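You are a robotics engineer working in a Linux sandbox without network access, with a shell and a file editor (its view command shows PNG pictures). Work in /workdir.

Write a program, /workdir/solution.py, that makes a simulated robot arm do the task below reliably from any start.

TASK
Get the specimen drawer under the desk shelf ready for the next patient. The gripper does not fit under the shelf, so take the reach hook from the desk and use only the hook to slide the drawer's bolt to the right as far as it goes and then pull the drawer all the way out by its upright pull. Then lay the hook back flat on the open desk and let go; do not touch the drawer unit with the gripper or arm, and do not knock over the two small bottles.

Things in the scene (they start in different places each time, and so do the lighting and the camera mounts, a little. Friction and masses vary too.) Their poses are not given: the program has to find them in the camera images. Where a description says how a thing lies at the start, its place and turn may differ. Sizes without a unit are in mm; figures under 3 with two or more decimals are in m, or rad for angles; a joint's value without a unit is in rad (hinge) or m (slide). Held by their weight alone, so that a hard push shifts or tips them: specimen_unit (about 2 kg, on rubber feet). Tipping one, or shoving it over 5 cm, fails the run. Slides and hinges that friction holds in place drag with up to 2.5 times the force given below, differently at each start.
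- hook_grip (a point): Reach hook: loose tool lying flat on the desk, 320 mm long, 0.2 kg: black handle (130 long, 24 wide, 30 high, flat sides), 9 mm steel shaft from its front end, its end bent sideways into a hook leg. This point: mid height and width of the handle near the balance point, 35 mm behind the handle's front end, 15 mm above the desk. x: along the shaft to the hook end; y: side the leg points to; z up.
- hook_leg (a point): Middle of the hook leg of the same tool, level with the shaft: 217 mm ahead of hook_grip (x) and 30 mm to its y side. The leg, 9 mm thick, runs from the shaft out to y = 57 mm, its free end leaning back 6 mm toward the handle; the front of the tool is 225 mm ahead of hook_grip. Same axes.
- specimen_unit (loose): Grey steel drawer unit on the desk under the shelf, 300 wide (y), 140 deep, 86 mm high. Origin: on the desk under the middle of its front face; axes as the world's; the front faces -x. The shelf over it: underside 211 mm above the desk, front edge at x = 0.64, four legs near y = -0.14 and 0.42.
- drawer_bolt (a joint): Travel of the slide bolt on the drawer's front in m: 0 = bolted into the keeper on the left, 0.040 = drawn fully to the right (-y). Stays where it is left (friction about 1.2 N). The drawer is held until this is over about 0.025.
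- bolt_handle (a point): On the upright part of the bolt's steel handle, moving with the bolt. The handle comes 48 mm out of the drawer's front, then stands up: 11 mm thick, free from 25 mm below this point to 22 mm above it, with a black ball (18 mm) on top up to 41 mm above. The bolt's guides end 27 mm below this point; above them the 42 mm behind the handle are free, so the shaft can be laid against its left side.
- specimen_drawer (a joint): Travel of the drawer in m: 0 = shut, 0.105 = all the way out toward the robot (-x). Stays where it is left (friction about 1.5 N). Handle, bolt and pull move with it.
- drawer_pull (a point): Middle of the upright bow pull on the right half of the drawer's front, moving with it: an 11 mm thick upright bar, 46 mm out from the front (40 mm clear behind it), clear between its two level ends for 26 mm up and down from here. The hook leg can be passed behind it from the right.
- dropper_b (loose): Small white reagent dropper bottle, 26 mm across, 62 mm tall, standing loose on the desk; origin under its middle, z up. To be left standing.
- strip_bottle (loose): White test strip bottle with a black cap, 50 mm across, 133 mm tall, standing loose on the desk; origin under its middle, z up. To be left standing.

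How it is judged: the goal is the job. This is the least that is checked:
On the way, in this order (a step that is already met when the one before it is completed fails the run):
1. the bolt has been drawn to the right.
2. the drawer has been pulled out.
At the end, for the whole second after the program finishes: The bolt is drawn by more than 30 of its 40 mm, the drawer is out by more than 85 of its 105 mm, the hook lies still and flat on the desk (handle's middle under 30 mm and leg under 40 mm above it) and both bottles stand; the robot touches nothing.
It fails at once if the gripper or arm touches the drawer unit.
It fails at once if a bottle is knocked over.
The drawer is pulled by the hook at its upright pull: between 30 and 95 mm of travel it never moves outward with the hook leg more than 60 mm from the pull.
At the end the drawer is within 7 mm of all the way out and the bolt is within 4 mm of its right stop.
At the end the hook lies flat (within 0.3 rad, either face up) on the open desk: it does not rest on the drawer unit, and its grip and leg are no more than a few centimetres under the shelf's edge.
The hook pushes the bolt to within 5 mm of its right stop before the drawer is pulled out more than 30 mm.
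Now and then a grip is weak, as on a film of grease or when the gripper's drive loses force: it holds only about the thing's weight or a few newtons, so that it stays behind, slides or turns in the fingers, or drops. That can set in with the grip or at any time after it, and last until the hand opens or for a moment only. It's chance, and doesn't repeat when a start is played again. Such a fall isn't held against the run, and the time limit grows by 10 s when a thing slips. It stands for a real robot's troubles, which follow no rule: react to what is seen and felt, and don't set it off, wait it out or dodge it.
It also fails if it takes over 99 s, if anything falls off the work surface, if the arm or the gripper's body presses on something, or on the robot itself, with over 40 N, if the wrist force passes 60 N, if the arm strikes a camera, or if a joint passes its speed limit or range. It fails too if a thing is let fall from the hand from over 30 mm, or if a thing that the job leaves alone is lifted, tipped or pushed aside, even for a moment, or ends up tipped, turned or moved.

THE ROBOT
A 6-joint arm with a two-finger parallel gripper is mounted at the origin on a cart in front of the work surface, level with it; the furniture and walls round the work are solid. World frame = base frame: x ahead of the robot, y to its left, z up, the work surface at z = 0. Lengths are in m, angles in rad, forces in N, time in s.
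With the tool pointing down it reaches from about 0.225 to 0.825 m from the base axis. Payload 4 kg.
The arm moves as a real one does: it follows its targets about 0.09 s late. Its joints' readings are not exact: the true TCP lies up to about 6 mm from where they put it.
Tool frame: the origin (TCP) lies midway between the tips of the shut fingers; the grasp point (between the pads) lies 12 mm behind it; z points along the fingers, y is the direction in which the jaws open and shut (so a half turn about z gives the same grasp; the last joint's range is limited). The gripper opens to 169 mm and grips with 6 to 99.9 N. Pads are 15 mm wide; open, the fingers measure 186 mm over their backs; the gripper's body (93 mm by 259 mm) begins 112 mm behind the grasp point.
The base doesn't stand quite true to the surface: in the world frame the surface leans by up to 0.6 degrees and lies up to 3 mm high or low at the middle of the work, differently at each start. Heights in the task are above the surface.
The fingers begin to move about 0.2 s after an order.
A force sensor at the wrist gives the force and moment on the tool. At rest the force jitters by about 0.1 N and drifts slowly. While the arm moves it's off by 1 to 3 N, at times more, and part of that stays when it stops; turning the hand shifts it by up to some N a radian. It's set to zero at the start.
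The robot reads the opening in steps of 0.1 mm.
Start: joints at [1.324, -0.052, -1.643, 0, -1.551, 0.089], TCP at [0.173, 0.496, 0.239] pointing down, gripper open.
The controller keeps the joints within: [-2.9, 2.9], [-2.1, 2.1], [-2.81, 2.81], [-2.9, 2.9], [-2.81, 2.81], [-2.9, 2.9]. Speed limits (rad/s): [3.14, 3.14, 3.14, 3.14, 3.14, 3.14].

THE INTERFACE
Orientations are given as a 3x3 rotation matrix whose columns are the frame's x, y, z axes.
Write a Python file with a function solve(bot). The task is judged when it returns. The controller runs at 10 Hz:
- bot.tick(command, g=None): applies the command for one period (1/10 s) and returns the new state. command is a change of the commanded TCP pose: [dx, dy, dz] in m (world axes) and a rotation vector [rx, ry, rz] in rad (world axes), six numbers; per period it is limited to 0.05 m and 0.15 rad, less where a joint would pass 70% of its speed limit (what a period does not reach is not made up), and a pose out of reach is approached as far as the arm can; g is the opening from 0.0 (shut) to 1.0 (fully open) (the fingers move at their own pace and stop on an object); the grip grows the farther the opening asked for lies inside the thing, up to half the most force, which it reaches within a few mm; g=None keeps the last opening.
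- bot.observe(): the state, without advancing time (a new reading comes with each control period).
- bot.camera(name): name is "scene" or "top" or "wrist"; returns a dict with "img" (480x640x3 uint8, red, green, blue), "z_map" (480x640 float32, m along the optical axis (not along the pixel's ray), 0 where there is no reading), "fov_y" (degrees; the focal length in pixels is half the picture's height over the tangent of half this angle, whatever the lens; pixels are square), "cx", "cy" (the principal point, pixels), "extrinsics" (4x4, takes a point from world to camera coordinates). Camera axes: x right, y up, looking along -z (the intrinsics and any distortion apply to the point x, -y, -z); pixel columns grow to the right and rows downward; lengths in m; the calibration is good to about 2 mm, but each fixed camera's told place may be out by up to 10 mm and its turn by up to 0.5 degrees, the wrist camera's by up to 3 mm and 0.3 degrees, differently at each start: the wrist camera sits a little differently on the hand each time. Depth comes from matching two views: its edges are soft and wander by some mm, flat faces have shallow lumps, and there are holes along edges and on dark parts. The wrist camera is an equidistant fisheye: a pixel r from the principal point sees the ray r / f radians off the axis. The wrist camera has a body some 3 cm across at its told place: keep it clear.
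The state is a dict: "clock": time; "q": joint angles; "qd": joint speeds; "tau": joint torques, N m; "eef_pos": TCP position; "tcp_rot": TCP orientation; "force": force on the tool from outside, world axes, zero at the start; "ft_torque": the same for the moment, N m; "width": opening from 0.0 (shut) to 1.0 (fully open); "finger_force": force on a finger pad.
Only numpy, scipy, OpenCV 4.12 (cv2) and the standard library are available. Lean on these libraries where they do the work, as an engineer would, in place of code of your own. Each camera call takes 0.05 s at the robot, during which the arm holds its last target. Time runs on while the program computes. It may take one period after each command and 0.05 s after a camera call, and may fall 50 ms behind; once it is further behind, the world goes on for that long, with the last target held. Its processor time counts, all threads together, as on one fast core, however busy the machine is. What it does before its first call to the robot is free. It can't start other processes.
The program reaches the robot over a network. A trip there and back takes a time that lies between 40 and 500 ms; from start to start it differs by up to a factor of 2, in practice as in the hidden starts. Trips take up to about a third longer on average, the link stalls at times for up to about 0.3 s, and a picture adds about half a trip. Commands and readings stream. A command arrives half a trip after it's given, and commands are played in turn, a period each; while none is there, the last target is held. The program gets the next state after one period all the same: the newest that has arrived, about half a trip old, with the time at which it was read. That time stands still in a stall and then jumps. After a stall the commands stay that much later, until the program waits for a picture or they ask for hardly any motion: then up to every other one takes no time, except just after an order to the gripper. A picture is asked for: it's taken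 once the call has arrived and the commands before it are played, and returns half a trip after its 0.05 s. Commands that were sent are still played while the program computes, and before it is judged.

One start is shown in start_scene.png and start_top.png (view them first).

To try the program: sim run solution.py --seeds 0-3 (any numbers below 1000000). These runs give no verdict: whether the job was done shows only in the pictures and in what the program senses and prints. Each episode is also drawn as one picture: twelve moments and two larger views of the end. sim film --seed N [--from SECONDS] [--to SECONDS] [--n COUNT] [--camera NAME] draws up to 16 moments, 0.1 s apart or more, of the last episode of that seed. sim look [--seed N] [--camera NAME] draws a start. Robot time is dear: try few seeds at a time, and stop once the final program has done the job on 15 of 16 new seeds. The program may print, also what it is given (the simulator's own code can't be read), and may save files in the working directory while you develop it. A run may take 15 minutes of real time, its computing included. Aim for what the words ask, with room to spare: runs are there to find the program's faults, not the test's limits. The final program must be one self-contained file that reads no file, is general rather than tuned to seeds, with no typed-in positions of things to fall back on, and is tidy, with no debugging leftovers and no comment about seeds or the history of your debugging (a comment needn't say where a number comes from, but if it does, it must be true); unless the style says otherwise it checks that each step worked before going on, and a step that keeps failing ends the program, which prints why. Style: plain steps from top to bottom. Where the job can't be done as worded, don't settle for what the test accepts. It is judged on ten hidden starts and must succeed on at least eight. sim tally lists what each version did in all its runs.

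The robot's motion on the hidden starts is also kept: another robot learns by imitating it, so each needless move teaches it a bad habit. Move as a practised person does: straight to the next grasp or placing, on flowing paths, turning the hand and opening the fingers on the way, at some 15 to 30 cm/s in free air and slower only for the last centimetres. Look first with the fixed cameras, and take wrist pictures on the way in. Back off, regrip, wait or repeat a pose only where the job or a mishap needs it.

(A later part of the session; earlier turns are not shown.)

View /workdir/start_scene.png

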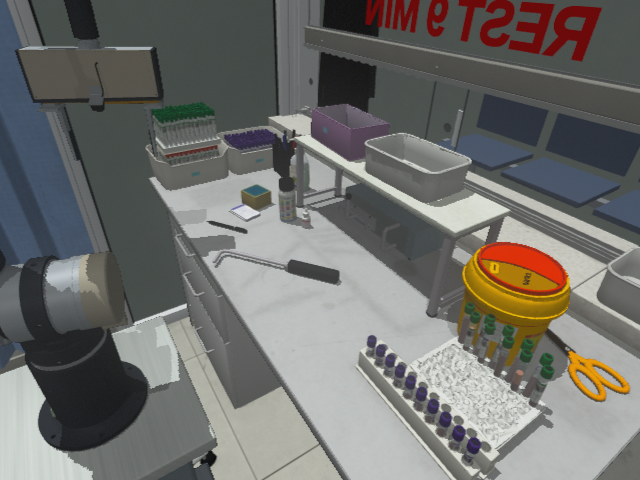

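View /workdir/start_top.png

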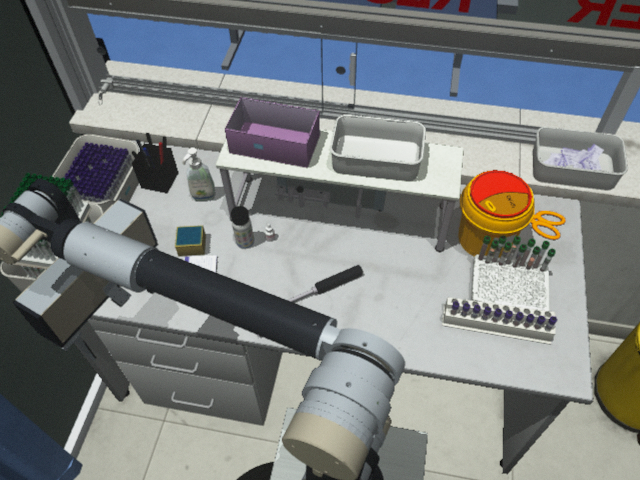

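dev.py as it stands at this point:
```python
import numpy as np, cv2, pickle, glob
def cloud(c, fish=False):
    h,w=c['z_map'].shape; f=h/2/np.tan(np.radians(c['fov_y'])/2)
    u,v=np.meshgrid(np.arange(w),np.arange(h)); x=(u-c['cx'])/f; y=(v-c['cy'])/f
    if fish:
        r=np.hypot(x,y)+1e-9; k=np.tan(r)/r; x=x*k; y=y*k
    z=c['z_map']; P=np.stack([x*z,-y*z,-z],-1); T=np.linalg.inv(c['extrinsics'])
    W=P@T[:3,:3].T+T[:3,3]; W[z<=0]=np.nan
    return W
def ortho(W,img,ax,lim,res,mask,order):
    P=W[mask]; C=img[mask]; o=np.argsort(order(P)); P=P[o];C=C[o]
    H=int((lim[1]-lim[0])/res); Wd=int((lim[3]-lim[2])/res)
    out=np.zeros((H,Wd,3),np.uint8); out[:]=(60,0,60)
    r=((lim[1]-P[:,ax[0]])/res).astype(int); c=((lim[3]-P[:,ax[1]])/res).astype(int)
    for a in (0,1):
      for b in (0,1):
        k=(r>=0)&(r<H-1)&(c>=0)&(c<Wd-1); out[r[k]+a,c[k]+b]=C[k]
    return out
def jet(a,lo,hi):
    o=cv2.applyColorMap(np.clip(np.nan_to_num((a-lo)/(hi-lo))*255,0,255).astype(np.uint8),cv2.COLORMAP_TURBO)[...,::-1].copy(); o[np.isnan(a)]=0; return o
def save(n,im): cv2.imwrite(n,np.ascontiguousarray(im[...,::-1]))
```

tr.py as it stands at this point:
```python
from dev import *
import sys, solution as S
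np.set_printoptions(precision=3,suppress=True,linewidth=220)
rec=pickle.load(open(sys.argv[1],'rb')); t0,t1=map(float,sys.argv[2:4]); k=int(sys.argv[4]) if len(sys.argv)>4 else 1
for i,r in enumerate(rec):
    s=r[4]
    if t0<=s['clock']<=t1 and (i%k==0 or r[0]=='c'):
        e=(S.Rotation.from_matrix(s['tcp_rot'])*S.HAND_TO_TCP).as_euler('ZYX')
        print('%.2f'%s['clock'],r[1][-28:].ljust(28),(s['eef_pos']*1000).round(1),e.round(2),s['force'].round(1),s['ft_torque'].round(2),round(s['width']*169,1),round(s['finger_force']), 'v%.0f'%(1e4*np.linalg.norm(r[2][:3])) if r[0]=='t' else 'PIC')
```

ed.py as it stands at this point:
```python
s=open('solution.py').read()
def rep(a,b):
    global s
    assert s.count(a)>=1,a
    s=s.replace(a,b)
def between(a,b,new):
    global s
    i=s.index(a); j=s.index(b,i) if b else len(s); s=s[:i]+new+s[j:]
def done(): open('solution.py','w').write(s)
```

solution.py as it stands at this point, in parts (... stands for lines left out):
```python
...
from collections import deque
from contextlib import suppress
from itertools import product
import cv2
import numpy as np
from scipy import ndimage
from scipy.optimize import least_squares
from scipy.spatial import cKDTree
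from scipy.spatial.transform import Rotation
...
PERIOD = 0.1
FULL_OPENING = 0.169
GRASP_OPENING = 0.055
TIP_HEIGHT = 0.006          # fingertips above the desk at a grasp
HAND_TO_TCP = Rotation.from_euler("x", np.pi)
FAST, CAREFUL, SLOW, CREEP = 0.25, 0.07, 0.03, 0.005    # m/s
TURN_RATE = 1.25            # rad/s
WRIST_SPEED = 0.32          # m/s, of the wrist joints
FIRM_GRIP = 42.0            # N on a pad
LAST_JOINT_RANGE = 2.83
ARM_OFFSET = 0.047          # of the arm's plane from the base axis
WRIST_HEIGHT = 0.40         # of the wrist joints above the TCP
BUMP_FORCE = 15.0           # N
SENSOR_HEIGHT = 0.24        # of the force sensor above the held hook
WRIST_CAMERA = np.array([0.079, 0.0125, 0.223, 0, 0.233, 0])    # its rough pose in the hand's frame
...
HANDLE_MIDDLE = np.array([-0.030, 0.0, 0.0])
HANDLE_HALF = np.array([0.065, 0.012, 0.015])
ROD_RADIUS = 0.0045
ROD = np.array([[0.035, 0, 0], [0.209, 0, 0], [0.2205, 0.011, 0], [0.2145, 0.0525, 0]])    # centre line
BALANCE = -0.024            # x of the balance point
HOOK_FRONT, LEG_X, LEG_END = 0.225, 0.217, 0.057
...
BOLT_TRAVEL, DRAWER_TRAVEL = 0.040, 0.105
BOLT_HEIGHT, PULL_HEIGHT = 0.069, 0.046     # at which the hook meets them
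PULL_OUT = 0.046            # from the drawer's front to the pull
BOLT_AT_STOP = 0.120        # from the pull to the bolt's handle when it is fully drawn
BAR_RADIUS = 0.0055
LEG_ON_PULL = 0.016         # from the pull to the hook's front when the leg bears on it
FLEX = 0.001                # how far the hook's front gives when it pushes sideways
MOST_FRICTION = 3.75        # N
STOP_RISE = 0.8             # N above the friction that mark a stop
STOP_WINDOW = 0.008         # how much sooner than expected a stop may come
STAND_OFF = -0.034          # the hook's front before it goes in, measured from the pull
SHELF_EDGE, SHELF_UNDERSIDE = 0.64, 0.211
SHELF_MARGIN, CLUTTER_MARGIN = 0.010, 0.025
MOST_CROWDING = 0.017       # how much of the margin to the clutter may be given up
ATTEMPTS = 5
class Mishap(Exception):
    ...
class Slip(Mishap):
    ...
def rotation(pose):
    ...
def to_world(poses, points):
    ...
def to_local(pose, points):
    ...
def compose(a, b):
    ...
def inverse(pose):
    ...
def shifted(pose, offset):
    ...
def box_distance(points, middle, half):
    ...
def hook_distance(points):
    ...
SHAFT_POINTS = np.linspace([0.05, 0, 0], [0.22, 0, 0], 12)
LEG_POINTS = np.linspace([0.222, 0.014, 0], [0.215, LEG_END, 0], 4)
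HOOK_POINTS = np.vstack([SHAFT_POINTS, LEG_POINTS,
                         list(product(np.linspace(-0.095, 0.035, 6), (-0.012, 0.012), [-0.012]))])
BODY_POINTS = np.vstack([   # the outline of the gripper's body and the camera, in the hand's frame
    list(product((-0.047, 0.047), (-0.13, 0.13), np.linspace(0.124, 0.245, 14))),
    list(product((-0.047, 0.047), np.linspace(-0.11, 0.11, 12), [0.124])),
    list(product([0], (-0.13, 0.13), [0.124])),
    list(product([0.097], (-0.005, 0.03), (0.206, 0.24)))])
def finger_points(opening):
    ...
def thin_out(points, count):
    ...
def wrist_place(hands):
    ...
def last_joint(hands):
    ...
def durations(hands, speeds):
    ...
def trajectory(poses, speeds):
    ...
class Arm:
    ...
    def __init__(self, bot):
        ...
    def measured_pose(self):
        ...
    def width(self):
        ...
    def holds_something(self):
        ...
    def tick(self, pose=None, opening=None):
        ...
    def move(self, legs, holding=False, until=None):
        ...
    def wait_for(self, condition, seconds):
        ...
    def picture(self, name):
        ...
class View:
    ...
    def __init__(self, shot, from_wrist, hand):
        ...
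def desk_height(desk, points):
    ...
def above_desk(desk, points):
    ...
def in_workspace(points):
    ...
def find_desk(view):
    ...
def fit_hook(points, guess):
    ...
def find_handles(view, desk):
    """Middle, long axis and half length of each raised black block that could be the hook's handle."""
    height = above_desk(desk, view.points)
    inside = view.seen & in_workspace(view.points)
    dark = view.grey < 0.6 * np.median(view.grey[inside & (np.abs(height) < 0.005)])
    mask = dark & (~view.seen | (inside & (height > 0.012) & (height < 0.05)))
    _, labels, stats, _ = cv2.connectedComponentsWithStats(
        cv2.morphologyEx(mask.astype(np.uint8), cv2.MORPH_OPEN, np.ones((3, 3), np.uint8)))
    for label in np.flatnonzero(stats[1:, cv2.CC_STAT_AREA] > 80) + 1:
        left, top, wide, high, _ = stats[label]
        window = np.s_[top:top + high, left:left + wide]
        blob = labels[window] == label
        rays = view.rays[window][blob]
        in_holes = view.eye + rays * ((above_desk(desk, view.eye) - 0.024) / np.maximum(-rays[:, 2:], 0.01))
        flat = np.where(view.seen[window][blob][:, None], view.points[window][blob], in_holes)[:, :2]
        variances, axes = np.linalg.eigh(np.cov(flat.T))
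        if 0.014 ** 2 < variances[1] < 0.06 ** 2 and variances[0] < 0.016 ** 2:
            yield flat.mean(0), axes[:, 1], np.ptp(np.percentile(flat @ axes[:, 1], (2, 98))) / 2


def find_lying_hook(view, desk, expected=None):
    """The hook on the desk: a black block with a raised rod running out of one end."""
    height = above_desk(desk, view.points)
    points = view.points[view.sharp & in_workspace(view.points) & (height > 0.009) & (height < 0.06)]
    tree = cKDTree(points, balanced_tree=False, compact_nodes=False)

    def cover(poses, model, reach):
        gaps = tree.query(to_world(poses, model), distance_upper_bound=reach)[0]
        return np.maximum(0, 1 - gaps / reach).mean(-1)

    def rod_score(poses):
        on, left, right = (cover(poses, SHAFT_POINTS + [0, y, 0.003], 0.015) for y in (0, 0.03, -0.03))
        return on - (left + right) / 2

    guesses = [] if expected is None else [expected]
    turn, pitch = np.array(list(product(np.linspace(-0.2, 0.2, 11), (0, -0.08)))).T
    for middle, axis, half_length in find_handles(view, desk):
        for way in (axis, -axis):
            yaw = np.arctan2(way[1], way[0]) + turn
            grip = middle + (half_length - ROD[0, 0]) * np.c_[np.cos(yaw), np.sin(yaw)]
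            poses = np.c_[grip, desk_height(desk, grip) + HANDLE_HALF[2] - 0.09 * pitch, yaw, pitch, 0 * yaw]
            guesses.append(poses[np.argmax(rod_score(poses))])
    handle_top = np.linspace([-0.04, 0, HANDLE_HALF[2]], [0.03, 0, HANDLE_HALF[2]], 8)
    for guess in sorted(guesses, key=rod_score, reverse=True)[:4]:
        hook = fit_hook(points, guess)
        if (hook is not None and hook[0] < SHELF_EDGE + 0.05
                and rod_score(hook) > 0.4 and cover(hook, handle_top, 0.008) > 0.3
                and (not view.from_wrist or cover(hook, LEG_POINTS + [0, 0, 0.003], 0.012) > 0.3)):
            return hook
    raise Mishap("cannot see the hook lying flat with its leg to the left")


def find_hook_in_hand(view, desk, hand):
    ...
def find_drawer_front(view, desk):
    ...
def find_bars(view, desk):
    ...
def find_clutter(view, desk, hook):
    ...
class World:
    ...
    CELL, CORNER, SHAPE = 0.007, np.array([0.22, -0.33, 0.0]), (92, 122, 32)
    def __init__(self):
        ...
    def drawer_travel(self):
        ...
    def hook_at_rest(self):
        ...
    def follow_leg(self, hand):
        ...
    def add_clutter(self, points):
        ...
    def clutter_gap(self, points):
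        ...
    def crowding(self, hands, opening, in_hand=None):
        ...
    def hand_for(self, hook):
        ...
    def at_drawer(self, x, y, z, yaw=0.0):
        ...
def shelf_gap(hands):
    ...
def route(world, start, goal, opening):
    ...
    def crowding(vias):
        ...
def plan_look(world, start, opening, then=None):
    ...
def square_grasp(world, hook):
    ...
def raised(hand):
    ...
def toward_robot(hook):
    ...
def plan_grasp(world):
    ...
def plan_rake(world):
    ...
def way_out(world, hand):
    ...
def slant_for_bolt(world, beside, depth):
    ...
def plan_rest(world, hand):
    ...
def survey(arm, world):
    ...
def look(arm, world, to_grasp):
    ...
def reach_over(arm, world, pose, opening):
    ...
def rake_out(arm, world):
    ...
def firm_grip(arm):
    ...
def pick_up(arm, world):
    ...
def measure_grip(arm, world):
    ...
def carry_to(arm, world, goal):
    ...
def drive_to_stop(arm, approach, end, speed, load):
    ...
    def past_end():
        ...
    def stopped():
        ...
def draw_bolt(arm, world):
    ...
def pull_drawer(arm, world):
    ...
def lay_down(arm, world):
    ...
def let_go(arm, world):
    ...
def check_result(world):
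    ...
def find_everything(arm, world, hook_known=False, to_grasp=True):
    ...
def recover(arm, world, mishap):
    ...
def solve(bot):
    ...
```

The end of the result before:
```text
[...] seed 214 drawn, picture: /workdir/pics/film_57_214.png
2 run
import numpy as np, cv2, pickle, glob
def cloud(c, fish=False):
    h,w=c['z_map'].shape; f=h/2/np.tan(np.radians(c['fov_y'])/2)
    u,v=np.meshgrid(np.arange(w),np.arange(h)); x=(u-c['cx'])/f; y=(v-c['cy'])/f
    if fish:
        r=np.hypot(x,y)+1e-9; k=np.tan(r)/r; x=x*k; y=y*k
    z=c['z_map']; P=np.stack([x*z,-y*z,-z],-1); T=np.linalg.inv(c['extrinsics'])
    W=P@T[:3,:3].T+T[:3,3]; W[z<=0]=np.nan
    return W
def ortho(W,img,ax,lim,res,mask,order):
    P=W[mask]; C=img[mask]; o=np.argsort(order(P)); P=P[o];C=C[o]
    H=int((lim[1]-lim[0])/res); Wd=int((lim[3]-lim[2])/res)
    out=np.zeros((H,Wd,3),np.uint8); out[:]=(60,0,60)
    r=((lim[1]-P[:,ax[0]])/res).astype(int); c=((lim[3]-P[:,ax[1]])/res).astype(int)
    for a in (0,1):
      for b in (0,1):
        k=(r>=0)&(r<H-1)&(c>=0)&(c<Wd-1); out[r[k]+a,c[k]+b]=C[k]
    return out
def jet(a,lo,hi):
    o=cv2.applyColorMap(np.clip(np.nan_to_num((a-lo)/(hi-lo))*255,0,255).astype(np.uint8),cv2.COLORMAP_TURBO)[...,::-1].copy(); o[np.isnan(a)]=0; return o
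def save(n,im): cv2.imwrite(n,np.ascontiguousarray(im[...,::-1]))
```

```bash
cd /workdir && cat > d214.py <<'EOF'
from dev import *
import sys, solution as S
from scipy.spatial import cKDTree
np.set_printoptions(precision=4,suppress=True,linewidth=200)
rec=pickle.load(open(sys.argv[1],'rb'))
def hand(s): return np.r_[s['eef_pos'],(S.Rotation.from_matrix(s['tcp_rot'])*S.HAND_TO_TCP).as_euler('ZYX')]
exp=None; ims=[]
for r in rec:
    if r[0]!='c': continue
    v=S.View(r[3],r[2]=='wrist',hand(r[4])); desk=S.find_desk(v)
    h=S.above_desk(desk,v.points)
    try: hk=S.find_lying_hook(v,desk,exp); print(r[2],desk,'ok',hk)
    except S.Mishap as e: hk=None; print(r[2],desk,e)
    if r[2]=='scene': exp=hk
    else:
        pts=v.points[v.sharp&S.in_workspace(v.points)&(h>.009)&(h<.06)]; tree=cKDTree(pts)
        def cover(p,m,re): return np.maximum(0,1-tree.query(S.to_world(p,m),distance_upper_bound=re)[0]/re).mean(-1)
        f=S.fit_hook(pts,exp); print('  fit',f,[cover(f,S.SHAFT_POINTS+[0,y,.003],.015) for y in (0,.03,-.03)],cover(f,np.linspace([-.04,0,.015],[.03,0,.015],8),.008),cover(f,S.LEG_POINTS+[0,0,.003],.012))
        hh=np.where(v.seen,h,np.nan)
        ims.append(np.hstack([r[3]['img'][:300],jet(hh,-.01,.04)[:300],jet(np.where(v.sharp,h,np.nan),-.01,.04)[:300]]))
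save('a.png',np.vstack(ims))
EOF
python3 d214.py data/r4093_7324.pkl; python3 - <<'EOF'
import pickle,numpy as np
rec=pickle.load(open('/workdir/data/r4092_4954.pkl','rb'))
last=None
for r in rec:
    w=r[1].split('/move')[0].split('/tick')[0]
    if w!=last: print('%.1f'%r[4]['clock'],w); last=w
F=[(np.linalg.norm(r[4]['force']),r[4]['clock']) for r in rec]; print(sorted(F)[-5:])
EOF
```

View /workdir/a.png

```text
scene [ 0.0006  0.0056 -0.0126] ok [ 0.4739  0.0717  0.0031  1.88   -0.0127 -0.0001]
wrist [ 0.0164  0.0042 -0.0052] cannot see the hook lying flat with its leg to the left
  fit [ 0.438   0.1495  0.0177  1.8361 -0.0038  0.0004] [np.float64(0.49667840869247354), np.float64(0.100611721731783), np.float64(0.0)] 0.007983408058462593 0.0
scene [ 0.0008  0.0063 -0.0123] ok [ 0.474   0.0722  0.0024  1.8775 -0.0139 -0.    ]
wrist [ 0.0165  0.0044 -0.0052] cannot see the hook lying flat with its leg to the left
  fit [ 0.4357  0.1537  0.0179  1.83   -0.0091  0.0006] [np.float64(0.4530399069928474), np.float64(0.10349613957317633), np.float64(0.0)] 0.0 0.0
scene [ 0.0018  0.0057 -0.013 ] ok [ 0.4735  0.073   0.0013  1.8721 -0.016   0.    ]
wrist [ 0.0164  0.0043 -0.0052] cannot see the hook lying flat with its leg to the left
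  fit [ 0.4445  0.1544  0.0094  1.8768 -0.0894  0.0003] [np.float64(0.4700204233478273), np.float64(0.09233585685406587), np.float64(0.0)] 0.7310923473081188 0.0
scene [ 0.0024  0.0052 -0.0133] ok [ 0.4737  0.0717  0.0026  1.8924 -0.0208 -0.0003]
0.3 find_everything/survey/picture
0.6 find_everything/look
3.9 find_everything/look/picture
4.1 pick_up/rake_out
9.7 pick_up/rake_out/picture
9.8 pick_up
10.9 pick_up/wait_for
11.7 draw_bolt/carry_to
12.3 draw_bolt/carry_to/mg2/measure_grip/picture
12.5 recover/lay_down
14.0 recover/lay_down/let_go
14.1 recover/lay_down/let_go/wait_for
14.7 pick_up
15.2 pick_up/wait_for
15.9 draw_bolt/carry_to
18.8 draw_bolt/carry_to/mg2/measure_grip/picture
18.9 recover/lay_down
20.4 recover/lay_down/let_go
20.4 recover/lay_down/let_go/wait_for
20.9 pick_up
21.6 pick_up/wait_for
22.2 draw_bolt/carry_to
23.5 draw_bolt/carry_to/mg2/measure_grip/picture
23.6 draw_bolt/drive_to_stop
25.9 pull_drawer/carry_to
28.3 pull_drawer/carry_to/mg2/measure_grip/picture
28.4 pull_drawer/drive_to_stop
33.6 lay_down
36.3 lay_down/let_go
36.4 lay_down/let_go/wait_for
37.0 find_everything/look
38.7 find_everything/look/picture
39.2 
[(np.float64(16.24777529208499), 14.0167), (np.float64(19.34590579179636), 14.1167), (np.float64(20.02116214655838), 14.225), (np.float64(20.12593047453887), 14.3083), (np.float64(20.18042083846306), 14.4083)]
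```

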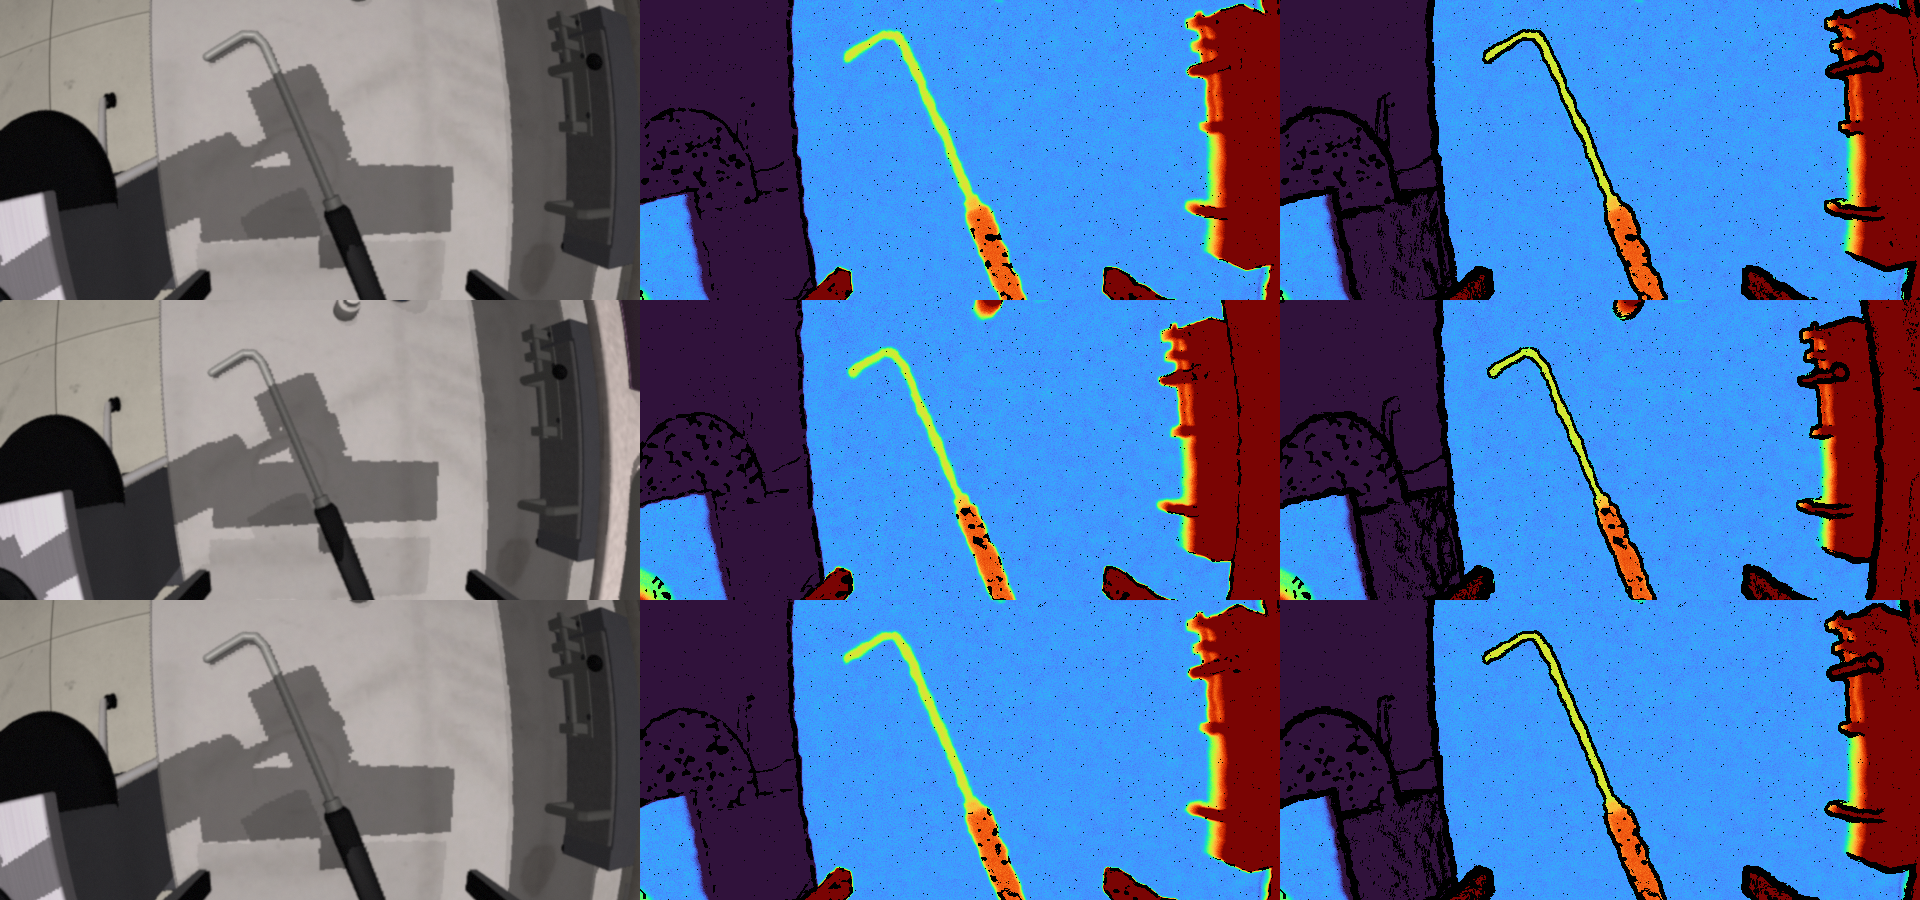

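```bash
cd /workdir && python3 tr.py data/r4092_4954.pkl 11.5 16 ; echo; python3 tr.py data/r4092_4954.pkl 23.5 27; ls data old | head -150
```

```text
11.56 pick_up/wait_for/tick        [ 497.3 -136.5   15.2] [ 1.63  0.01 -0.  ] [-0.8 -0.3  1.8] [-0.08  0.04 -0.01] 23.6 50 v0
11.68 draw_bolt/carry_to/move/tick [ 497.4 -136.5   15.2] [ 1.62  0.01 -0.  ] [-0.6  0.2  1. ] [ 0.03 -0.   -0.01] 23.9 21 v7
11.78 draw_bolt/carry_to/move/tick [ 497.4 -136.5   15.1] [ 1.62  0.01 -0.  ] [-0.2  0.   0.3] [-0.02 -0.07 -0.  ] 23.9 5 v33
12.28 _to/mg2/measure_grip/picture [ 495.6 -135.7   16.5] [1.63 0.01 0.  ] [-0.2  0.2 -0.8] [-0.  -0.1  0. ] 23.9 5 PIC
12.48 recover/lay_down/move/tick   [ 495.7 -135.7   17.9] [1.63 0.01 0.  ] [-0.5  0.1 -0.7] [-0.02  0.05 -0.01] 23.9 5 v17
12.62 recover/lay_down/move/tick   [ 495.7 -135.6   18.6] [1.63 0.01 0.  ] [-0.9  0.1 -0.4] [ 0.    0.12 -0.01] 23.9 5 v80
12.71 recover/lay_down/move/tick   [ 495.9 -135.7   18.8] [1.63 0.01 0.  ] [-0.5  0.3 -0.6] [-0.01  0.07 -0.  ] 23.9 5 v170
12.78 recover/lay_down/move/tick   [ 496.2 -135.6   18.9] [1.63 0.01 0.  ] [-0.8 -0.3 -0.8] [-0.08  0.08 -0.  ] 23.9 5 v216
12.91 recover/lay_down/move/tick   [ 497.3 -133.6   19.8] [ 1.63  0.01 -0.  ] [-0.8 -1.1 -1.1] [-0.19  0.14 -0.01] 23.9 5 v146
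13.02 recover/lay_down/move/tick   [ 500.5 -125.2   22.7] [ 1.63  0.01 -0.01] [-0.9 -1.8 -0.2] [-0.25  0.06 -0.02] 23.9 5 v29
13.07 recover/lay_down/move/tick   [ 501.5 -116.5   24.3] [ 1.63  0.01 -0.01] [ 0.  -2.1 -2.5] [-0.23 -0.05 -0.01] 23.5 50 v33
13.19 recover/lay_down/move/tick   [500.7 -93.3  28.1] [ 1.63  0.01 -0.01] [-0.1  0.5 -2.4] [ 0.02  0.04 -0.03] 23.5 50 v30
13.32 recover/lay_down/move/tick   [500.8 -73.7  31.9] [ 1.64  0.01 -0.01] [ 0.2  2.9 -1.5] [ 0.3  -0.02 -0.  ] 23.5 50 v24
13.40 recover/lay_down/move/tick   [499.8 -70.8  32.4] [ 1.64  0.   -0.01] [-0.4  1.7 -1.6] [ 0.17  0.02 -0.  ] 23.5 50 v18
13.52 recover/lay_down/move/tick   [498.7 -73.   31.6] [ 1.63  0.   -0.01] [ 0.1 -0.1 -1.6] [-0.02 -0.05 -0.  ] 23.5 50 v15
13.61 recover/lay_down/move/tick   [497.7 -75.7  29.1] [ 1.63  0.   -0.  ] [-0.3  0.3 -1.9] [-0.    0.01 -0.  ] 23.5 50 v13
13.68 recover/lay_down/move/tick   [497.4 -76.8  27.2] [ 1.63  0.   -0.  ] [-0.3 -0.3 -2.1] [-0.   -0.   -0.01] 23.5 50 v9
13.78 recover/lay_down/move/tick   [497.3 -76.8  24.5] [ 1.63 -0.   -0.  ] [-0.2  0.4 -2.2] [-0.01 -0.01 -0.  ] 23.5 50 v3
13.91 recover/lay_down/move/tick   [497.3 -76.8  23.2] [ 1.63 -0.   -0.  ] [-0.5  0.6  8.9] [-0.05  0.02 -0.01] 23.5 50 v0
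14.02 recover/lay_down/let_go/tick [497.3 -76.7  23.2] [ 1.63 -0.   -0.  ] [-2.7  0.8 16. ] [ 0.02  0.53 -0.01] 23.5 50 v0
14.12 ay_down/let_go/wait_for/tick [497.3 -76.7  23.1] [ 1.63 -0.   -0.  ] [-4.   1.1 18.9] [ 0.07  0.85 -0.01] 23.5 50 v0
14.22 ay_down/let_go/wait_for/tick [497.4 -76.7  23.1] [ 1.63 -0.   -0.  ] [-4.4  1.1 19.5] [ 0.1   0.98 -0.01] 23.5 50 v0
14.31 ay_down/let_go/wait_for/tick [497.4 -76.8  23.1] [ 1.63 -0.   -0.  ] [-4.6  1.1 19.6] [ 0.1   1.01 -0.01] 23.5 50 v0
14.41 ay_down/let_go/wait_for/tick [497.4 -76.7  23.1] [ 1.63 -0.   -0.  ] [-4.6  1.2 19.6] [ 0.09  1.   -0.01] 23.5 50 v0
14.51 ay_down/let_go/wait_for/tick [498.6 -76.8  21.1] [ 1.63  0.   -0.01] [ 0.6  0.1 -0.5] [-0.02 -0.09 -0.01] 33.7 0 v0
14.62 ay_down/let_go/wait_for/tick [497.6 -76.8  19.7] [ 1.63 -0.   -0.  ] [-0.4  0.  -0.1] [-0.01  0.01 -0.  ] 52.1 0 v0
14.69 pick_up/move/tick            [497.3 -76.8  19.3] [ 1.63 -0.   -0.  ] [-0.2  0.4 -0. ] [-0.02  0.01 -0.01] 54.4 0 v4
14.82 pick_up/move/tick            [497.3 -76.6  19.2] [ 1.63 -0.   -0.  ] [-0.3  0.4 -0.3] [-0.02 -0.   -0.02] 55.0 0 v14
14.91 pick_up/move/tick            [497.3 -76.4  19.2] [ 1.63 -0.   -0.  ] [-0.1 -0.   0. ] [-0.03 -0.01  0.  ] 55.0 0 v18
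15.00 pick_up/move/tick            [497.3 -76.2  19.1] [ 1.63 -0.   -0.  ] [-0.3  0.2  0.2] [-0.02  0.01 -0.01] 55.0 0 v11
15.11 pick_up/move/tick            [497.5 -76.1  18.7] [ 1.63 -0.   -0.  ] [-0.1  0.1  0.3] [-0.03  0.01 -0.01] 55.0 0 v2
15.22 pick_up/tick                 [497.6 -76.   17.3] [ 1.63 -0.   -0.  ] [-0.3  0.1  0. ] [-0.03 -0.01  0.  ] 55.0 0 v0
15.25 pick_up/wait_for/tick        [497.6 -76.   16.7] [ 1.63 -0.   -0.  ] [-0.4  0.4 -0. ] [-0.03  0.   -0.01] 55.0 0 v0
15.35 pick_up/wait_for/tick        [497.6 -76.   15.2] [ 1.64 -0.   -0.  ] [ 0.   0.2 -0.4] [-0.03  0.01 -0.01] 55.0 0 v0
15.51 pick_up/wait_for/tick        [497.7 -76.   14.4] [ 1.64 -0.   -0.  ] [-0.2  0.3 -0.1] [-0.02  0.   -0.01] 55.0 0 v0
15.59 pick_up/wait_for/tick        [497.7 -76.   14.4] [ 1.64 -0.   -0.  ] [-0.4  0.  -0.1] [-0.02 -0.   -0.01] 55.0 0 v0
15.68 pick_up/wait_for/tick        [497.7 -76.   14.4] [ 1.64 -0.   -0.  ] [-0.2  0.2 -0.1] [-0.02  0.01 -0.  ] 49.5 0 v0
15.82 pick_up/wait_for/tick        [497.7 -76.   14.4] [ 1.64 -0.   -0.  ] [-0.8 -0.   3.3] [-0.05 -0.01 -0.01] 23.6 50 v0
15.91 draw_bolt/carry_to/move/tick [497.7 -76.   14.4] [ 1.64 -0.   -0.  ] [-0.6  0.4  1.6] [-0.01  0.04 -0.02] 23.6 50 v7

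23.62 bolt/drive_to_stop/move/tick [431.5 269.2  70.2] [ 0.02 -0.   -0.  ] [-0.  -0.4 -2.4] [0.01 0.01 0.01] 23.6 50 v7
23.73 bolt/drive_to_stop/move/tick [431.5 269.2  70.2] [ 0.02 -0.   -0.  ] [-0.  -0.6 -2.2] [0.   0.   0.01] 23.6 50 v33
23.82 bolt/drive_to_stop/move/tick [431.6 269.3  70.2] [ 0.02 -0.   -0.  ] [-0.  -0.8 -2.4] [0.01 0.   0.01] 23.6 50 v72
23.90 bolt/drive_to_stop/move/tick [431.8 269.3  70.2] [ 0.02 -0.   -0.  ] [-0.1 -0.7 -2.1] [0.   0.02 0.  ] 23.6 50 v98
24.00 bolt/drive_to_stop/move/tick [432.7 269.3  70.2] [ 0.02  0.   -0.  ] [-0.4 -0.5 -2. ] [-0.    0.04  0.01] 23.6 50 v105
24.12 bolt/drive_to_stop/move/tick [437.4 270.1  70.1] [ 0.02  0.   -0.  ] [-0.6  0.1 -2.2] [0.06 0.08 0.01] 23.6 50 v105
24.22 bolt/drive_to_stop/move/tick [444.9 269.8  70.1] [ 0.02  0.   -0.  ] [-1.1 -0.1 -2. ] [-0.03  0.14 -0.  ] 23.6 50 v98
24.32 bolt/drive_to_stop/move/tick [456.5 269.8  69.9] [ 0.02  0.   -0.  ] [-0.7 -0.2 -1.8] [-0.01  0.02  0.01] 23.6 50 v73
24.43 bolt/drive_to_stop/move/tick [469.1 269.7  69.7] [ 0.02  0.01 -0.  ] [ 0.   0.  -2.2] [ 0.02 -0.01  0.01] 23.6 50 v48
24.53 bolt/drive_to_stop/move/tick [479.5 268.1  69.4] [ 0.01  0.01 -0.  ] [-0.2  0.3 -1.9] [ 0.01 -0.01  0.02] 23.6 50 v47
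24.62 bolt/drive_to_stop/move/tick [487.2 267.2  69.2] [ 0.01  0.01 -0.  ] [ 0.2 -0.2 -2. ] [ 0.02 -0.06 -0.  ] 23.6 50 v50
24.73 bolt/drive_to_stop/move/tick [492.5 265.1  69.1] [ 0.01  0.01 -0.  ] [ 0.7  0.2 -1.7] [ 0.02 -0.06  0.  ] 23.6 50 v50
24.83 bolt/drive_to_stop/move/tick [494.6 262.   69. ] [ 0.02  0.01 -0.  ] [ 0.2  0.9 -2.1] [ 0.44 -0.01  0.48] 23.6 50 v50
24.93 bolt/drive_to_stop/move/tick [495.  260.8  69.5] [ 0.02  0.01 -0.  ] [ 0.5  2.3 -1.6] [0.67 0.07 0.57] 23.6 50 v50
24.95 bolt/drive_to_stop/move/tick [495.1 259.7  69.6] [0.02 0.01 0.  ] [-0.1  2.4 -1.7] [0.6  0.08 0.51] 23.6 50 v50
25.10 bolt/drive_to_stop/move/tick [495.  252.5  69.5] [ 0.02  0.01 -0.  ] [ 0.6  2.3 -1.6] [ 0.59 -0.15  0.5 ] 23.6 50 v49
25.23 bolt/drive_to_stop/move/tick [494.8 245.1  69.4] [ 0.02  0.01 -0.  ] [ 0.   2.1 -1.7] [ 0.59 -0.14  0.52] 23.6 50 v41
25.32 bolt/drive_to_stop/move/tick [494.8 240.3  69.3] [ 0.02  0.01 -0.  ] [ 0.4  2.4 -2.2] [ 0.58 -0.14  0.53] 23.6 50 v25
25.43 bolt/drive_to_stop/move/tick [494.8 234.   69.3] [ 0.02  0.01 -0.  ] [ 0.6  1.8 -2.1] [ 0.57 -0.11  0.51] 23.6 50 v11
25.47 bolt/drive_to_stop/move/tick [494.9 232.3  69.3] [ 0.02  0.01 -0.  ] [ 0.   1.8 -2.3] [ 0.58 -0.09  0.51] 23.6 50 v5
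25.62 bolt/drive_to_stop/move/tick [495.  225.3  69.2] [ 0.02  0.01 -0.  ] [-0.1  1.6 -1.9] [0.51 0.   0.49] 23.6 50 v5
25.73 bolt/drive_to_stop/move/tick [495.2 223.1  69.2] [ 0.02  0.01 -0.  ] [-0.9  3.9 -1.9] [1.11 0.19 0.99] 23.6 50 v5
25.80 bolt/drive_to_stop/move/tick [495.2 222.5  69.2] [ 0.02  0.01 -0.  ] [-1.2  4.9 -1.9] [1.33 0.26 1.15] 23.6 50 v5
25.88 ll_drawer/carry_to/move/tick [495.2 222.1  69.2] [ 0.02  0.01 -0.  ] [-1.3  5.3 -1.9] [1.43 0.27 1.21] 23.6 50 v5
26.02 ll_drawer/carry_to/move/tick [495.2 221.6  69.2] [ 0.02  0.01 -0.  ] [-1.1  5.7 -1.8] [1.53 0.27 1.31] 23.6 50 v21
26.13 ll_drawer/carry_to/move/tick [495.3 221.   69.2] [ 0.02  0.01 -0.  ] [ 0.8  3.7 -1.9] [ 0.98 -0.1   0.86] 23.6 50 v43
26.21 ll_drawer/carry_to/move/tick [495.5 220.6  69.2] [ 0.02  0.01 -0.  ] [ 0.3  4.5 -2. ] [1.21 0.02 1.06] 23.6 50 v79
26.29 ll_drawer/carry_to/move/tick [495.5 220.5  69.2] [ 0.02  0.01 -0.  ] [ 0.1  4.7 -2.2] [1.26 0.02 1.09] 23.6 51 v119
26.38 ll_drawer/carry_to/move/tick [495.4 220.8  69.3] [ 0.02  0.01 -0.  ] [ 1.1  4.6 -2.2] [ 1.27 -0.23  1.1 ] 23.6 51 v138
26.53 ll_drawer/carry_to/move/tick [492.4 224.1  69.2] [ 0.01  0.01 -0.  ] [ 1.8  1.8 -1.7] [ 0.44 -0.23  0.4 ] 23.6 50 v130
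26.61 ll_drawer/carry_to/move/tick [487.  225.6  68.9] [ 0.01  0.01 -0.  ] [ 1.1  0.7 -1.9] [ 0.12 -0.16  0.04] 23.6 50 v128
26.71 ll_drawer/carry_to/move/tick [476.3 225.5  68.8] [ 0.01  0.01 -0.  ] [ 1.  -0.6 -2.1] [ 0.06 -0.07  0.  ] 23.6 50 v186
26.81 ll_drawer/carry_to/move/tick [462.6 225.8  69. ] [ 0.01  0.01 -0.01] [ 0.  -0.3 -2.2] [ 0.03 -0.01  0.  ] 23.6 50 v238
26.91 ll_drawer/carry_to/move/tick [448.9 225.5  69. ] [ 0.01  0.01 -0.  ] [-2.2  4.4 -2.7] [0.51 0.25 0.01] 23.6 50 v250
data:
c0_874.pkl
c1_872.pkl
c2_876.pkl
c3_870.pkl
c4_909.pkl
c5_912.pkl
e1286.pkl
e1289.pkl
look100.png
look101.png
look102.png
look103.png
look104.png
look105.png
look106.png
look107.png
look108.png
look109.png
look30.png
look31.png
look32.png
look33.png
look34.png
look35.png
look36.png
look37.png
look38.png
look39.png
look40.png
look41.png
look42.png
look43.png
look44.png
look45.png
look46.png
look47.png
look48.png
look49.png
look50.png
look51.png
look52.png
look53.png
look54.png
look55.png
look56.png
look57.png
look58.png
look59.png
look60.png
look61.png
look62.png
look63.png
look64.png
look65.png
look66.png
look67.png
look68.png
look69.png
look70.png
look71.png
look72.png
look73.png
look74.png
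look75.png
look76.png
look77.png
look78.png
look79.png
look80.png
look81.png
look82.png
look83.png
look84.png
look85.png
look86.png
look87.png
look88.png
look89.png
look90.png
look91.png
look92.png
look93.png
look94.png
look95.png
look96.png
look97.png
look98.png
look99.png
r3406_1223.pkl
r3573_9060.pkl
r3574_4097.pkl
r3575_5415.pkl
r3836_7555.pkl
r4092_4954.pkl
r4093_7324.pkl

old:
r2539_4808.pkl
r2604_9270.pkl
r2605_9171.pkl
r2606_9125.pkl
r2607_1478.pkl
r2790_9270.pkl
r2791_9171.pkl
r2792_6035.pkl
r2797_9125.pkl
r2967_9270.pkl
r2968_9171.pkl
r2969_6035.pkl
r2971_1478.pkl
r3069_9171.pkl
r3070_1475.pkl
r3107_4718.pkl
r3194_7593.pkl
r3229_4639.pkl
r3231_5934.pkl
r3233_3460.pkl
r3234_3665.pkl
r3265_3029.pkl
r3268_6898.pkl
```

```bash
cd /workdir && cp solution.py v14.py && cat > e.py <<'EOF'
from ed import *
rep('''    mask = dark & (~view.seen | (inside & (height > 0.012) & (height < 0.05)))
''','''    lowest = 0.022 if view.from_wrist else 0.012    # from close by, leave out the shaft: it is dark in a shadow
    mask = dark & (~view.seen | (inside & (height > lowest) & (height < 0.05)))
''')
rep('''    guesses = [] if expected is None else [expected]
''','''    guesses = []
    if expected is not None:
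        grip = to_world(expected, np.linspace([0, -0.02, 0], [0, 0.02, 0], 9))[:, :2]
        poses = np.c_[grip, desk_height(desk, grip) + HANDLE_HALF[2], np.tile([expected[3], 0, 0], (len(grip), 1))]
        guesses.append(poses[np.argmax(rod_score(poses))])
''')
done()
EOF
python3 e.py; cat cap.py; cat > offl.py <<'EOF'
from dev import *
import sys, solution as S, glob
np.set_printoptions(precision=4,suppress=True,linewidth=200)
def hand(s): return np.r_[s['eef_pos'],(S.Rotation.from_matrix(s['tcp_rot'])*S.HAND_TO_TCP).as_euler('ZYX')]
fh=S.find_handles
def tr(*a):
    try: return S.find_lying_hook(*a)
    except S.Mishap: return None
for f in sys.argv[1:]:
    rec=pickle.load(open(f,'rb')); exp=None
    for r in rec:
        if r[0]!='c' or 'measure' in r[1] or 'rake' in r[1] or not r[1]: continue
        v=S.View(r[3],r[2]=='wrist',hand(r[4])); desk=S.find_desk(v)
        a=tr(v,desk,None)
        if r[2]!='wrist': exp=a; print(f,r[2],'FAIL' if a is None else 'ok'); continue
        b=None
        if exp is not None:
            S.find_handles=lambda *a:[]; b=tr(v,desk,exp); S.find_handles=fh
        print('   wrist handles:','FAIL' if a is None else a[:4],' expected only:',('FAIL' if b is None else (b-a)[:4] if a is not None else b) if exp is not None else '-'); exp=None
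EOF
python3 offl.py data/r*.pkl old/r*.pkl 2>&1
```

```text
import numpy as np, pickle, time, os
def solve(bot):
    d={'s':bot.observe()}
    for n in ('scene','top','wrist'):
        d[n]=bot.camera(n); print(n,bot.observe()['clock'])
    k=len([f for f in os.listdir('data') if f.startswith('c')])
    pickle.dump(d,open('data/c%d_%d.pkl'%(k,os.getpid()),'wb'))
    print(k,os.getpid(),d['s'])
    for n in ('scene','top','wrist'):
        print(n,{a:b for a,b in d[n].items() if a not in('img','z_map')}, np.linalg.inv(d[n]['extrinsics'])[:3,3])
data/r3406_1223.pkl scene ok
   wrist handles: [0.429  0.0317 0.0173 0.9172]  expected only: [-0.0001 -0.0001  0.     -0.    ]
   wrist handles: [ 0.3787  0.0277  0.0176 -0.758 ]  expected only: -
data/r3406_1223.pkl scene ok
   wrist handles: [ 0.3773  0.0277  0.0164 -0.5182]  expected only: [ 0.0001 -0.     -0.     -0.    ]
   wrist handles: [0.3786 0.0194 0.0165 0.7634]  expected only: -
data/r3573_9060.pkl scene ok
   wrist handles: [0.5453 0.0441 0.019  1.4398]  expected only: [ 0.0001 -0.      0.0001  0.0002]
   wrist handles: [ 0.3878  0.0057  0.0196 -0.7464]  expected only: -
data/r3574_4097.pkl scene ok
   wrist handles: [0.4503 0.0962 0.0169 1.7767]  expected only: [ 0.0001  0.0002  0.0001 -0.0003]
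   wrist handles: [ 0.3644 -0.0353  0.0165  0.9159]  expected only: -
data/r3575_5415.pkl scene ok
   wrist handles: [ 0.4474  0.0913  0.0181 -1.7434]  expected only: [ 0.0001  0.0005 -0.     -0.0004]
   wrist handles: [ 0.3829  0.0121  0.0175 -0.7313]  expected only: -
data/r3836_7555.pkl scene ok
   wrist handles: [0.4589 0.0002 0.0217 1.3971]  expected only: [ 0. -0.  0.  0.]
   wrist handles: [ 0.3867 -0.03    0.0211  0.6195]  expected only: -
data/r4092_4954.pkl scene ok
   wrist handles: [ 0.5474 -0.1002  0.0235  1.5954]  expected only: [ 0.  0. -0. -0.]
   wrist handles: [ 0.3837  0.0154  0.0211 -0.7441]  expected only: -
data/r4093_7324.pkl scene ok
   wrist handles: [0.4736 0.0767 0.0176 1.91  ]  expected only: [-0.      0.0001 -0.      0.    ]
data/r4093_7324.pkl scene ok
   wrist handles: [0.4745 0.0772 0.0177 1.9084]  expected only: [ 0. -0.  0. -0.]
data/r4093_7324.pkl scene ok
   wrist handles: [0.4736 0.0768 0.0177 1.9072]  expected only: [0.     0.     0.     0.0001]
old/r2539_4808.pkl scene ok
   wrist handles: [0.4278 0.0325 0.0154 0.3829]  expected only: [-0. -0. -0.  0.]
   wrist handles: FAIL  expected only: -
   wrist handles: FAIL  expected only: -
   wrist handles: [0.3717 0.0032 0.0151 0.9075]  expected only: -
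old/r2604_9270.pkl scene ok
   wrist handles: [ 0.6001  0.1347  0.0219 -1.8556]  expected only: [-0.      0.     -0.      0.0001]
   wrist handles: FAIL  expected only: -
   wrist handles: FAIL  expected only: -
   wrist handles: FAIL  expected only: -
old/r2605_9171.pkl scene ok
   wrist handles: [ 0.5857 -0.0908  0.0226  1.8619]  expected only: [-0.     -0.0002 -0.0001 -0.0011]
   wrist handles: FAIL  expected only: -
   wrist handles: [ 0.5349 -0.114   0.0232  2.7276]  expected only: -
   wrist handles: FAIL  expected only: -
   wrist handles: FAIL  expected only: -
   wrist handles: [ 0.3707 -0.0099  0.0201  0.9101]  expected only: -
old/r2606_9125.pkl scene ok
   wrist handles: [ 0.5316  0.0327  0.0202 -1.4399]  expected only: [ 0.0002  0.0001  0.0001 -0.0003]
   wrist handles: FAIL  expected only: -
   wrist handles: FAIL  expected only: -
   wrist handles: FAIL  expected only: -
   wrist handles: [0.4065 0.2342 0.02   0.3309]  expected only: -
   wrist handles: FAIL  expected only: -
   wrist handles: FAIL  expected only: -
   wrist handles: FAIL  expected only: -
   wrist handles: FAIL  expected only: -
old/r2606_9125.pkl scene ok
   wrist handles: [0.3819 0.0136 0.0175 0.7568]  expected only: [-0.     -0.     -0.      0.0001]
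old/r2607_1478.pkl scene ok
   wrist handles: [0.5254 0.0341 0.0211 2.1454]  expected only: [-0. -0. -0. -0.]
   wrist handles: FAIL  expected only: -
   wrist handles: FAIL  expected only: -
   wrist handles: FAIL  expected only: -
   wrist handles: [ 0.3899 -0.0412  0.021   0.6069]  expected only: -
old/r2790_9270.pkl scene ok
   wrist handles: [ 0.6     0.134   0.0219 -1.8534]  expected only: [ 0.0001 -0.0001  0.     -0.001 ]
   wrist handles: [ 0.4651  0.1994  0.0205 -2.5491]  expected only: -
old/r2790_9270.pkl scene FAIL
   wrist handles: [ 0.4648  0.1981  0.0217 -2.565 ]  expected only: -
old/r2790_9270.pkl scene ok
   wrist handles: [ 0.4641  0.2     0.0216 -2.5555]  expected only: [ 0. -0.  0. -0.]
old/r2790_9270.pkl scene ok
   wrist handles: [ 0.4651  0.1993  0.0219 -2.5536]  expected only: [ 0. -0.  0. -0.]
old/r2790_9270.pkl scene ok
   wrist handles: [ 0.4653  0.1985  0.0218 -2.5621]  expected only: [-0. -0.  0. -0.]
old/r2790_9270.pkl scene ok
   wrist handles: [ 0.4661  0.1983  0.0219 -2.5613]  expected only: [ 0.     -0.      0.     -0.0001]
old/r2791_9171.pkl scene ok
   wrist handles: [ 0.5845 -0.0937  0.0233  1.8651]  expected only: [-0.  0. -0.  0.]
old/r2792_6035.pkl scene ok
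   wrist handles: [ 0.6158  0.0466  0.0197 -1.7635]  expected only: [-0.0001 -0.0008 -0.0001 -0.0008]
   wrist handles: FAIL  expected only: -
   wrist handles: FAIL  expected only: -
   wrist handles: FAIL  expected only: -
   wrist handles: [0.4114 0.2282 0.0171 0.1538]  expected only: -
   wrist handles: FAIL  expected only: -
   wrist handles: FAIL  expected only: -
   wrist handles: [0.3946 0.0282 0.0156 0.6147]  expected only: -
old/r2797_9125.pkl scene ok
   wrist handles: [ 0.5316  0.0333  0.0204 -1.444 ]  expected only: [ 0.     -0.0006 -0.0001 -0.0044]
   wrist handles: FAIL  expected only: -
   wrist handles: FAIL  expected only: -
   wrist handles: FAIL  expected only: -
   wrist handles: [ 0.3947 -0.0503  0.0182  0.4817]  expected only: -
old/r2967_9270.pkl scene ok
   wrist handles: [ 0.5998  0.1344  0.0219 -1.8525]  expected only: [-0.      0.      0.      0.0004]
   wrist handles: FAIL  expected only: -
   wrist handles: FAIL  expected only: -
   wrist handles: [ 0.3763  0.0344  0.0225 -0.7437]  expected only: -
old/r2968_9171.pkl scene ok
   wrist handles: [ 0.5844 -0.0935  0.0234  1.864 ]  expected only: [ 0. -0.  0. -0.]
old/r2968_9171.pkl scene ok
   wrist handles: [ 0.4767 -0.105   0.0219  2.568 ]  expected only: [ 0.     -0.0001  0.     -0.0004]
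old/r2968_9171.pkl scene ok
   wrist handles: [ 0.4766 -0.1039  0.0215  2.5774]  expected only: [0.     0.     0.     0.0004]
old/r2968_9171.pkl scene ok
   wrist handles: [ 0.477  -0.1044  0.0221  2.5729]  expected only: [-0. -0. -0.  0.]
old/r2968_9171.pkl scene ok
   wrist handles: [ 0.4767 -0.1042  0.0213  2.5754]  expected only: [0.     0.     0.     0.0004]
old/r2968_9171.pkl scene ok
   wrist handles: [ 0.4768 -0.1049  0.0219  2.5703]  expected only: [-0. -0. -0.  0.]
old/r2969_6035.pkl scene ok
   wrist handles: [ 0.6156  0.0447  0.0196 -1.7593]  expected only: [ 0.0004  0.0019  0.     -0.0014]
   wrist handles: FAIL  expected only: -
   wrist handles: FAIL  expected only: -
   wrist handles: [0.3925 0.0261 0.0158 0.6207]  expected only: -
old/r2971_1478.pkl scene ok
   wrist handles: [0.5256 0.0337 0.0211 2.1414]  expected only: [-0. -0. -0. -0.]
   wrist handles: FAIL  expected only: -
   wrist handles: FAIL  expected only: -
   wrist handles: [ 0.3901 -0.0441  0.02    0.6066]  expected only: -
old/r3069_9171.pkl scene ok
   wrist handles: [ 0.5846 -0.0939  0.0224  1.8644]  expected only: [ 0. -0. -0. -0.]
   wrist handles: FAIL  expected only: -
   wrist handles: FAIL  expected only: -
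   wrist handles: [0.4096 0.2163 0.0187 0.319 ]  expected only: -
   wrist handles: FAIL  expected only: -
   wrist handles: FAIL  expected only: -
   wrist handles: [ 0.3849 -0.0074  0.0203 -0.7373]  expected only: -
old/r3070_1475.pkl scene ok
   wrist handles: [ 0.4552 -0.0807  0.0196  0.3616]  expected only: [ 0.0002 -0.      0.     -0.001 ]
   wrist handles: FAIL  expected only: -
   wrist handles: FAIL  expected only: -
   wrist handles: [ 0.3803 -0.0232  0.0187  0.9102]  expected only: -
old/r3107_4718.pkl scene ok
   wrist handles: [0.4901 0.1022 0.0186 1.0829]  expected only: [-0. -0.  0. -0.]
   wrist handles: FAIL  expected only: -
   wrist handles: FAIL  expected only: -
old/r3107_4718.pkl scene ok
   wrist handles: [0.4526 0.2076 0.0186 0.1094]  expected only: [ 0.0006 -0.0014 -0.      0.0088]
   wrist handles: FAIL  expected only: -
   wrist handles: FAIL  expected only: -
old/r3107_4718.pkl scene ok
   wrist handles: FAIL  expected only: FAIL
old/r3107_4718.pkl scene ok
   wrist handles: FAIL  expected only: FAIL
old/r3107_4718.pkl scene ok
   wrist handles: FAIL  expected only: FAIL
old/r3194_7593.pkl scene ok
   wrist handles: [0.466  0.058  0.0163 0.8734]  expected only: [-0. -0.  0. -0.]
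   wrist handles: FAIL  expected only: -
   wrist handles: FAIL  expected only: -
   wrist handles: FAIL  expected only: -
old/r3194_7593.pkl scene ok
   wrist handles: [0.4367 0.0202 0.0188 0.0124]  expected only: [0.     0.     0.     0.0002]
   wrist handles: FAIL  expected only: -
   wrist handles: FAIL  expected only: -
   wrist handles: [ 0.399  -0.0439  0.0159  0.0116]  expected only: -
   wrist handles: FAIL  expected only: -
   wrist handles: [ 0.3761 -0.0407  0.0152  0.9126]  expected only: -
old/r3229_4639.pkl scene ok
   wrist handles: [0.4997 0.0336 0.0164 1.0017]  expected only: [-0.  0. -0.  0.]
   wrist handles: FAIL  expected only: -
   wrist handles: FAIL  expected only: -
   wrist handles: [ 0.3792  0.0054  0.0172 -0.7414]  expected only: -
old/r3231_5934.pkl scene ok
   wrist handles: [0.4454 0.162  0.0177 1.5212]  expected only: [0.0002 0.0001 0.     0.0002]
   wrist handles: FAIL  expected only: -
   wrist handles: FAIL  expected only: -
   wrist handles: [0.4033 0.2891 0.0173 0.1677]  expected only: -
   wrist handles: FAIL  expected only: -
   wrist handles: FAIL  expected only: -
   wrist handles: [0.3913 0.0376 0.0182 0.6027]  expected only: -
old/r3233_3460.pkl scene ok
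   wrist handles: [ 0.5153  0.0828  0.0184 -1.5449]  expected only: [-0.0002 -0.     -0.     -0.0009]
   wrist handles: FAIL  expected only: -
   wrist handles: FAIL  expected only: -
   wrist handles: [ 0.3849  0.0027  0.0178 -0.7387]  expected only: -
old/r3234_3665.pkl scene ok
   wrist handles: [0.6016 0.0274 0.0189 1.2086]  expected only: [ 0.      0.0001 -0.      0.0015]
   wrist handles: FAIL  expected only: -
   wrist handles: FAIL  expected only: -
   wrist handles: [ 0.383   0.0105  0.0196 -0.7767]  expected only: -
old/r3265_3029.pkl scene ok
   wrist handles: [ 0.4464  0.0562  0.0197 -0.8343]  expected only: [-0. -0. -0.  0.]
   wrist handles: FAIL  expected only: -
   wrist handles: FAIL  expected only: -
   wrist handles: [ 0.3942 -0.0028  0.019   0.6102]  expected only: -
old/r3268_6898.pkl scene ok
   wrist handles: [0.5673 0.0985 0.017  1.5421]  expected only: [ 0.     -0.0001  0.     -0.    ]
   wrist handles: FAIL  expected only: -
   wrist handles: FAIL  expected only: -
   wrist handles: [ 0.381  -0.0056  0.0167 -0.7412]  expected only: -
```

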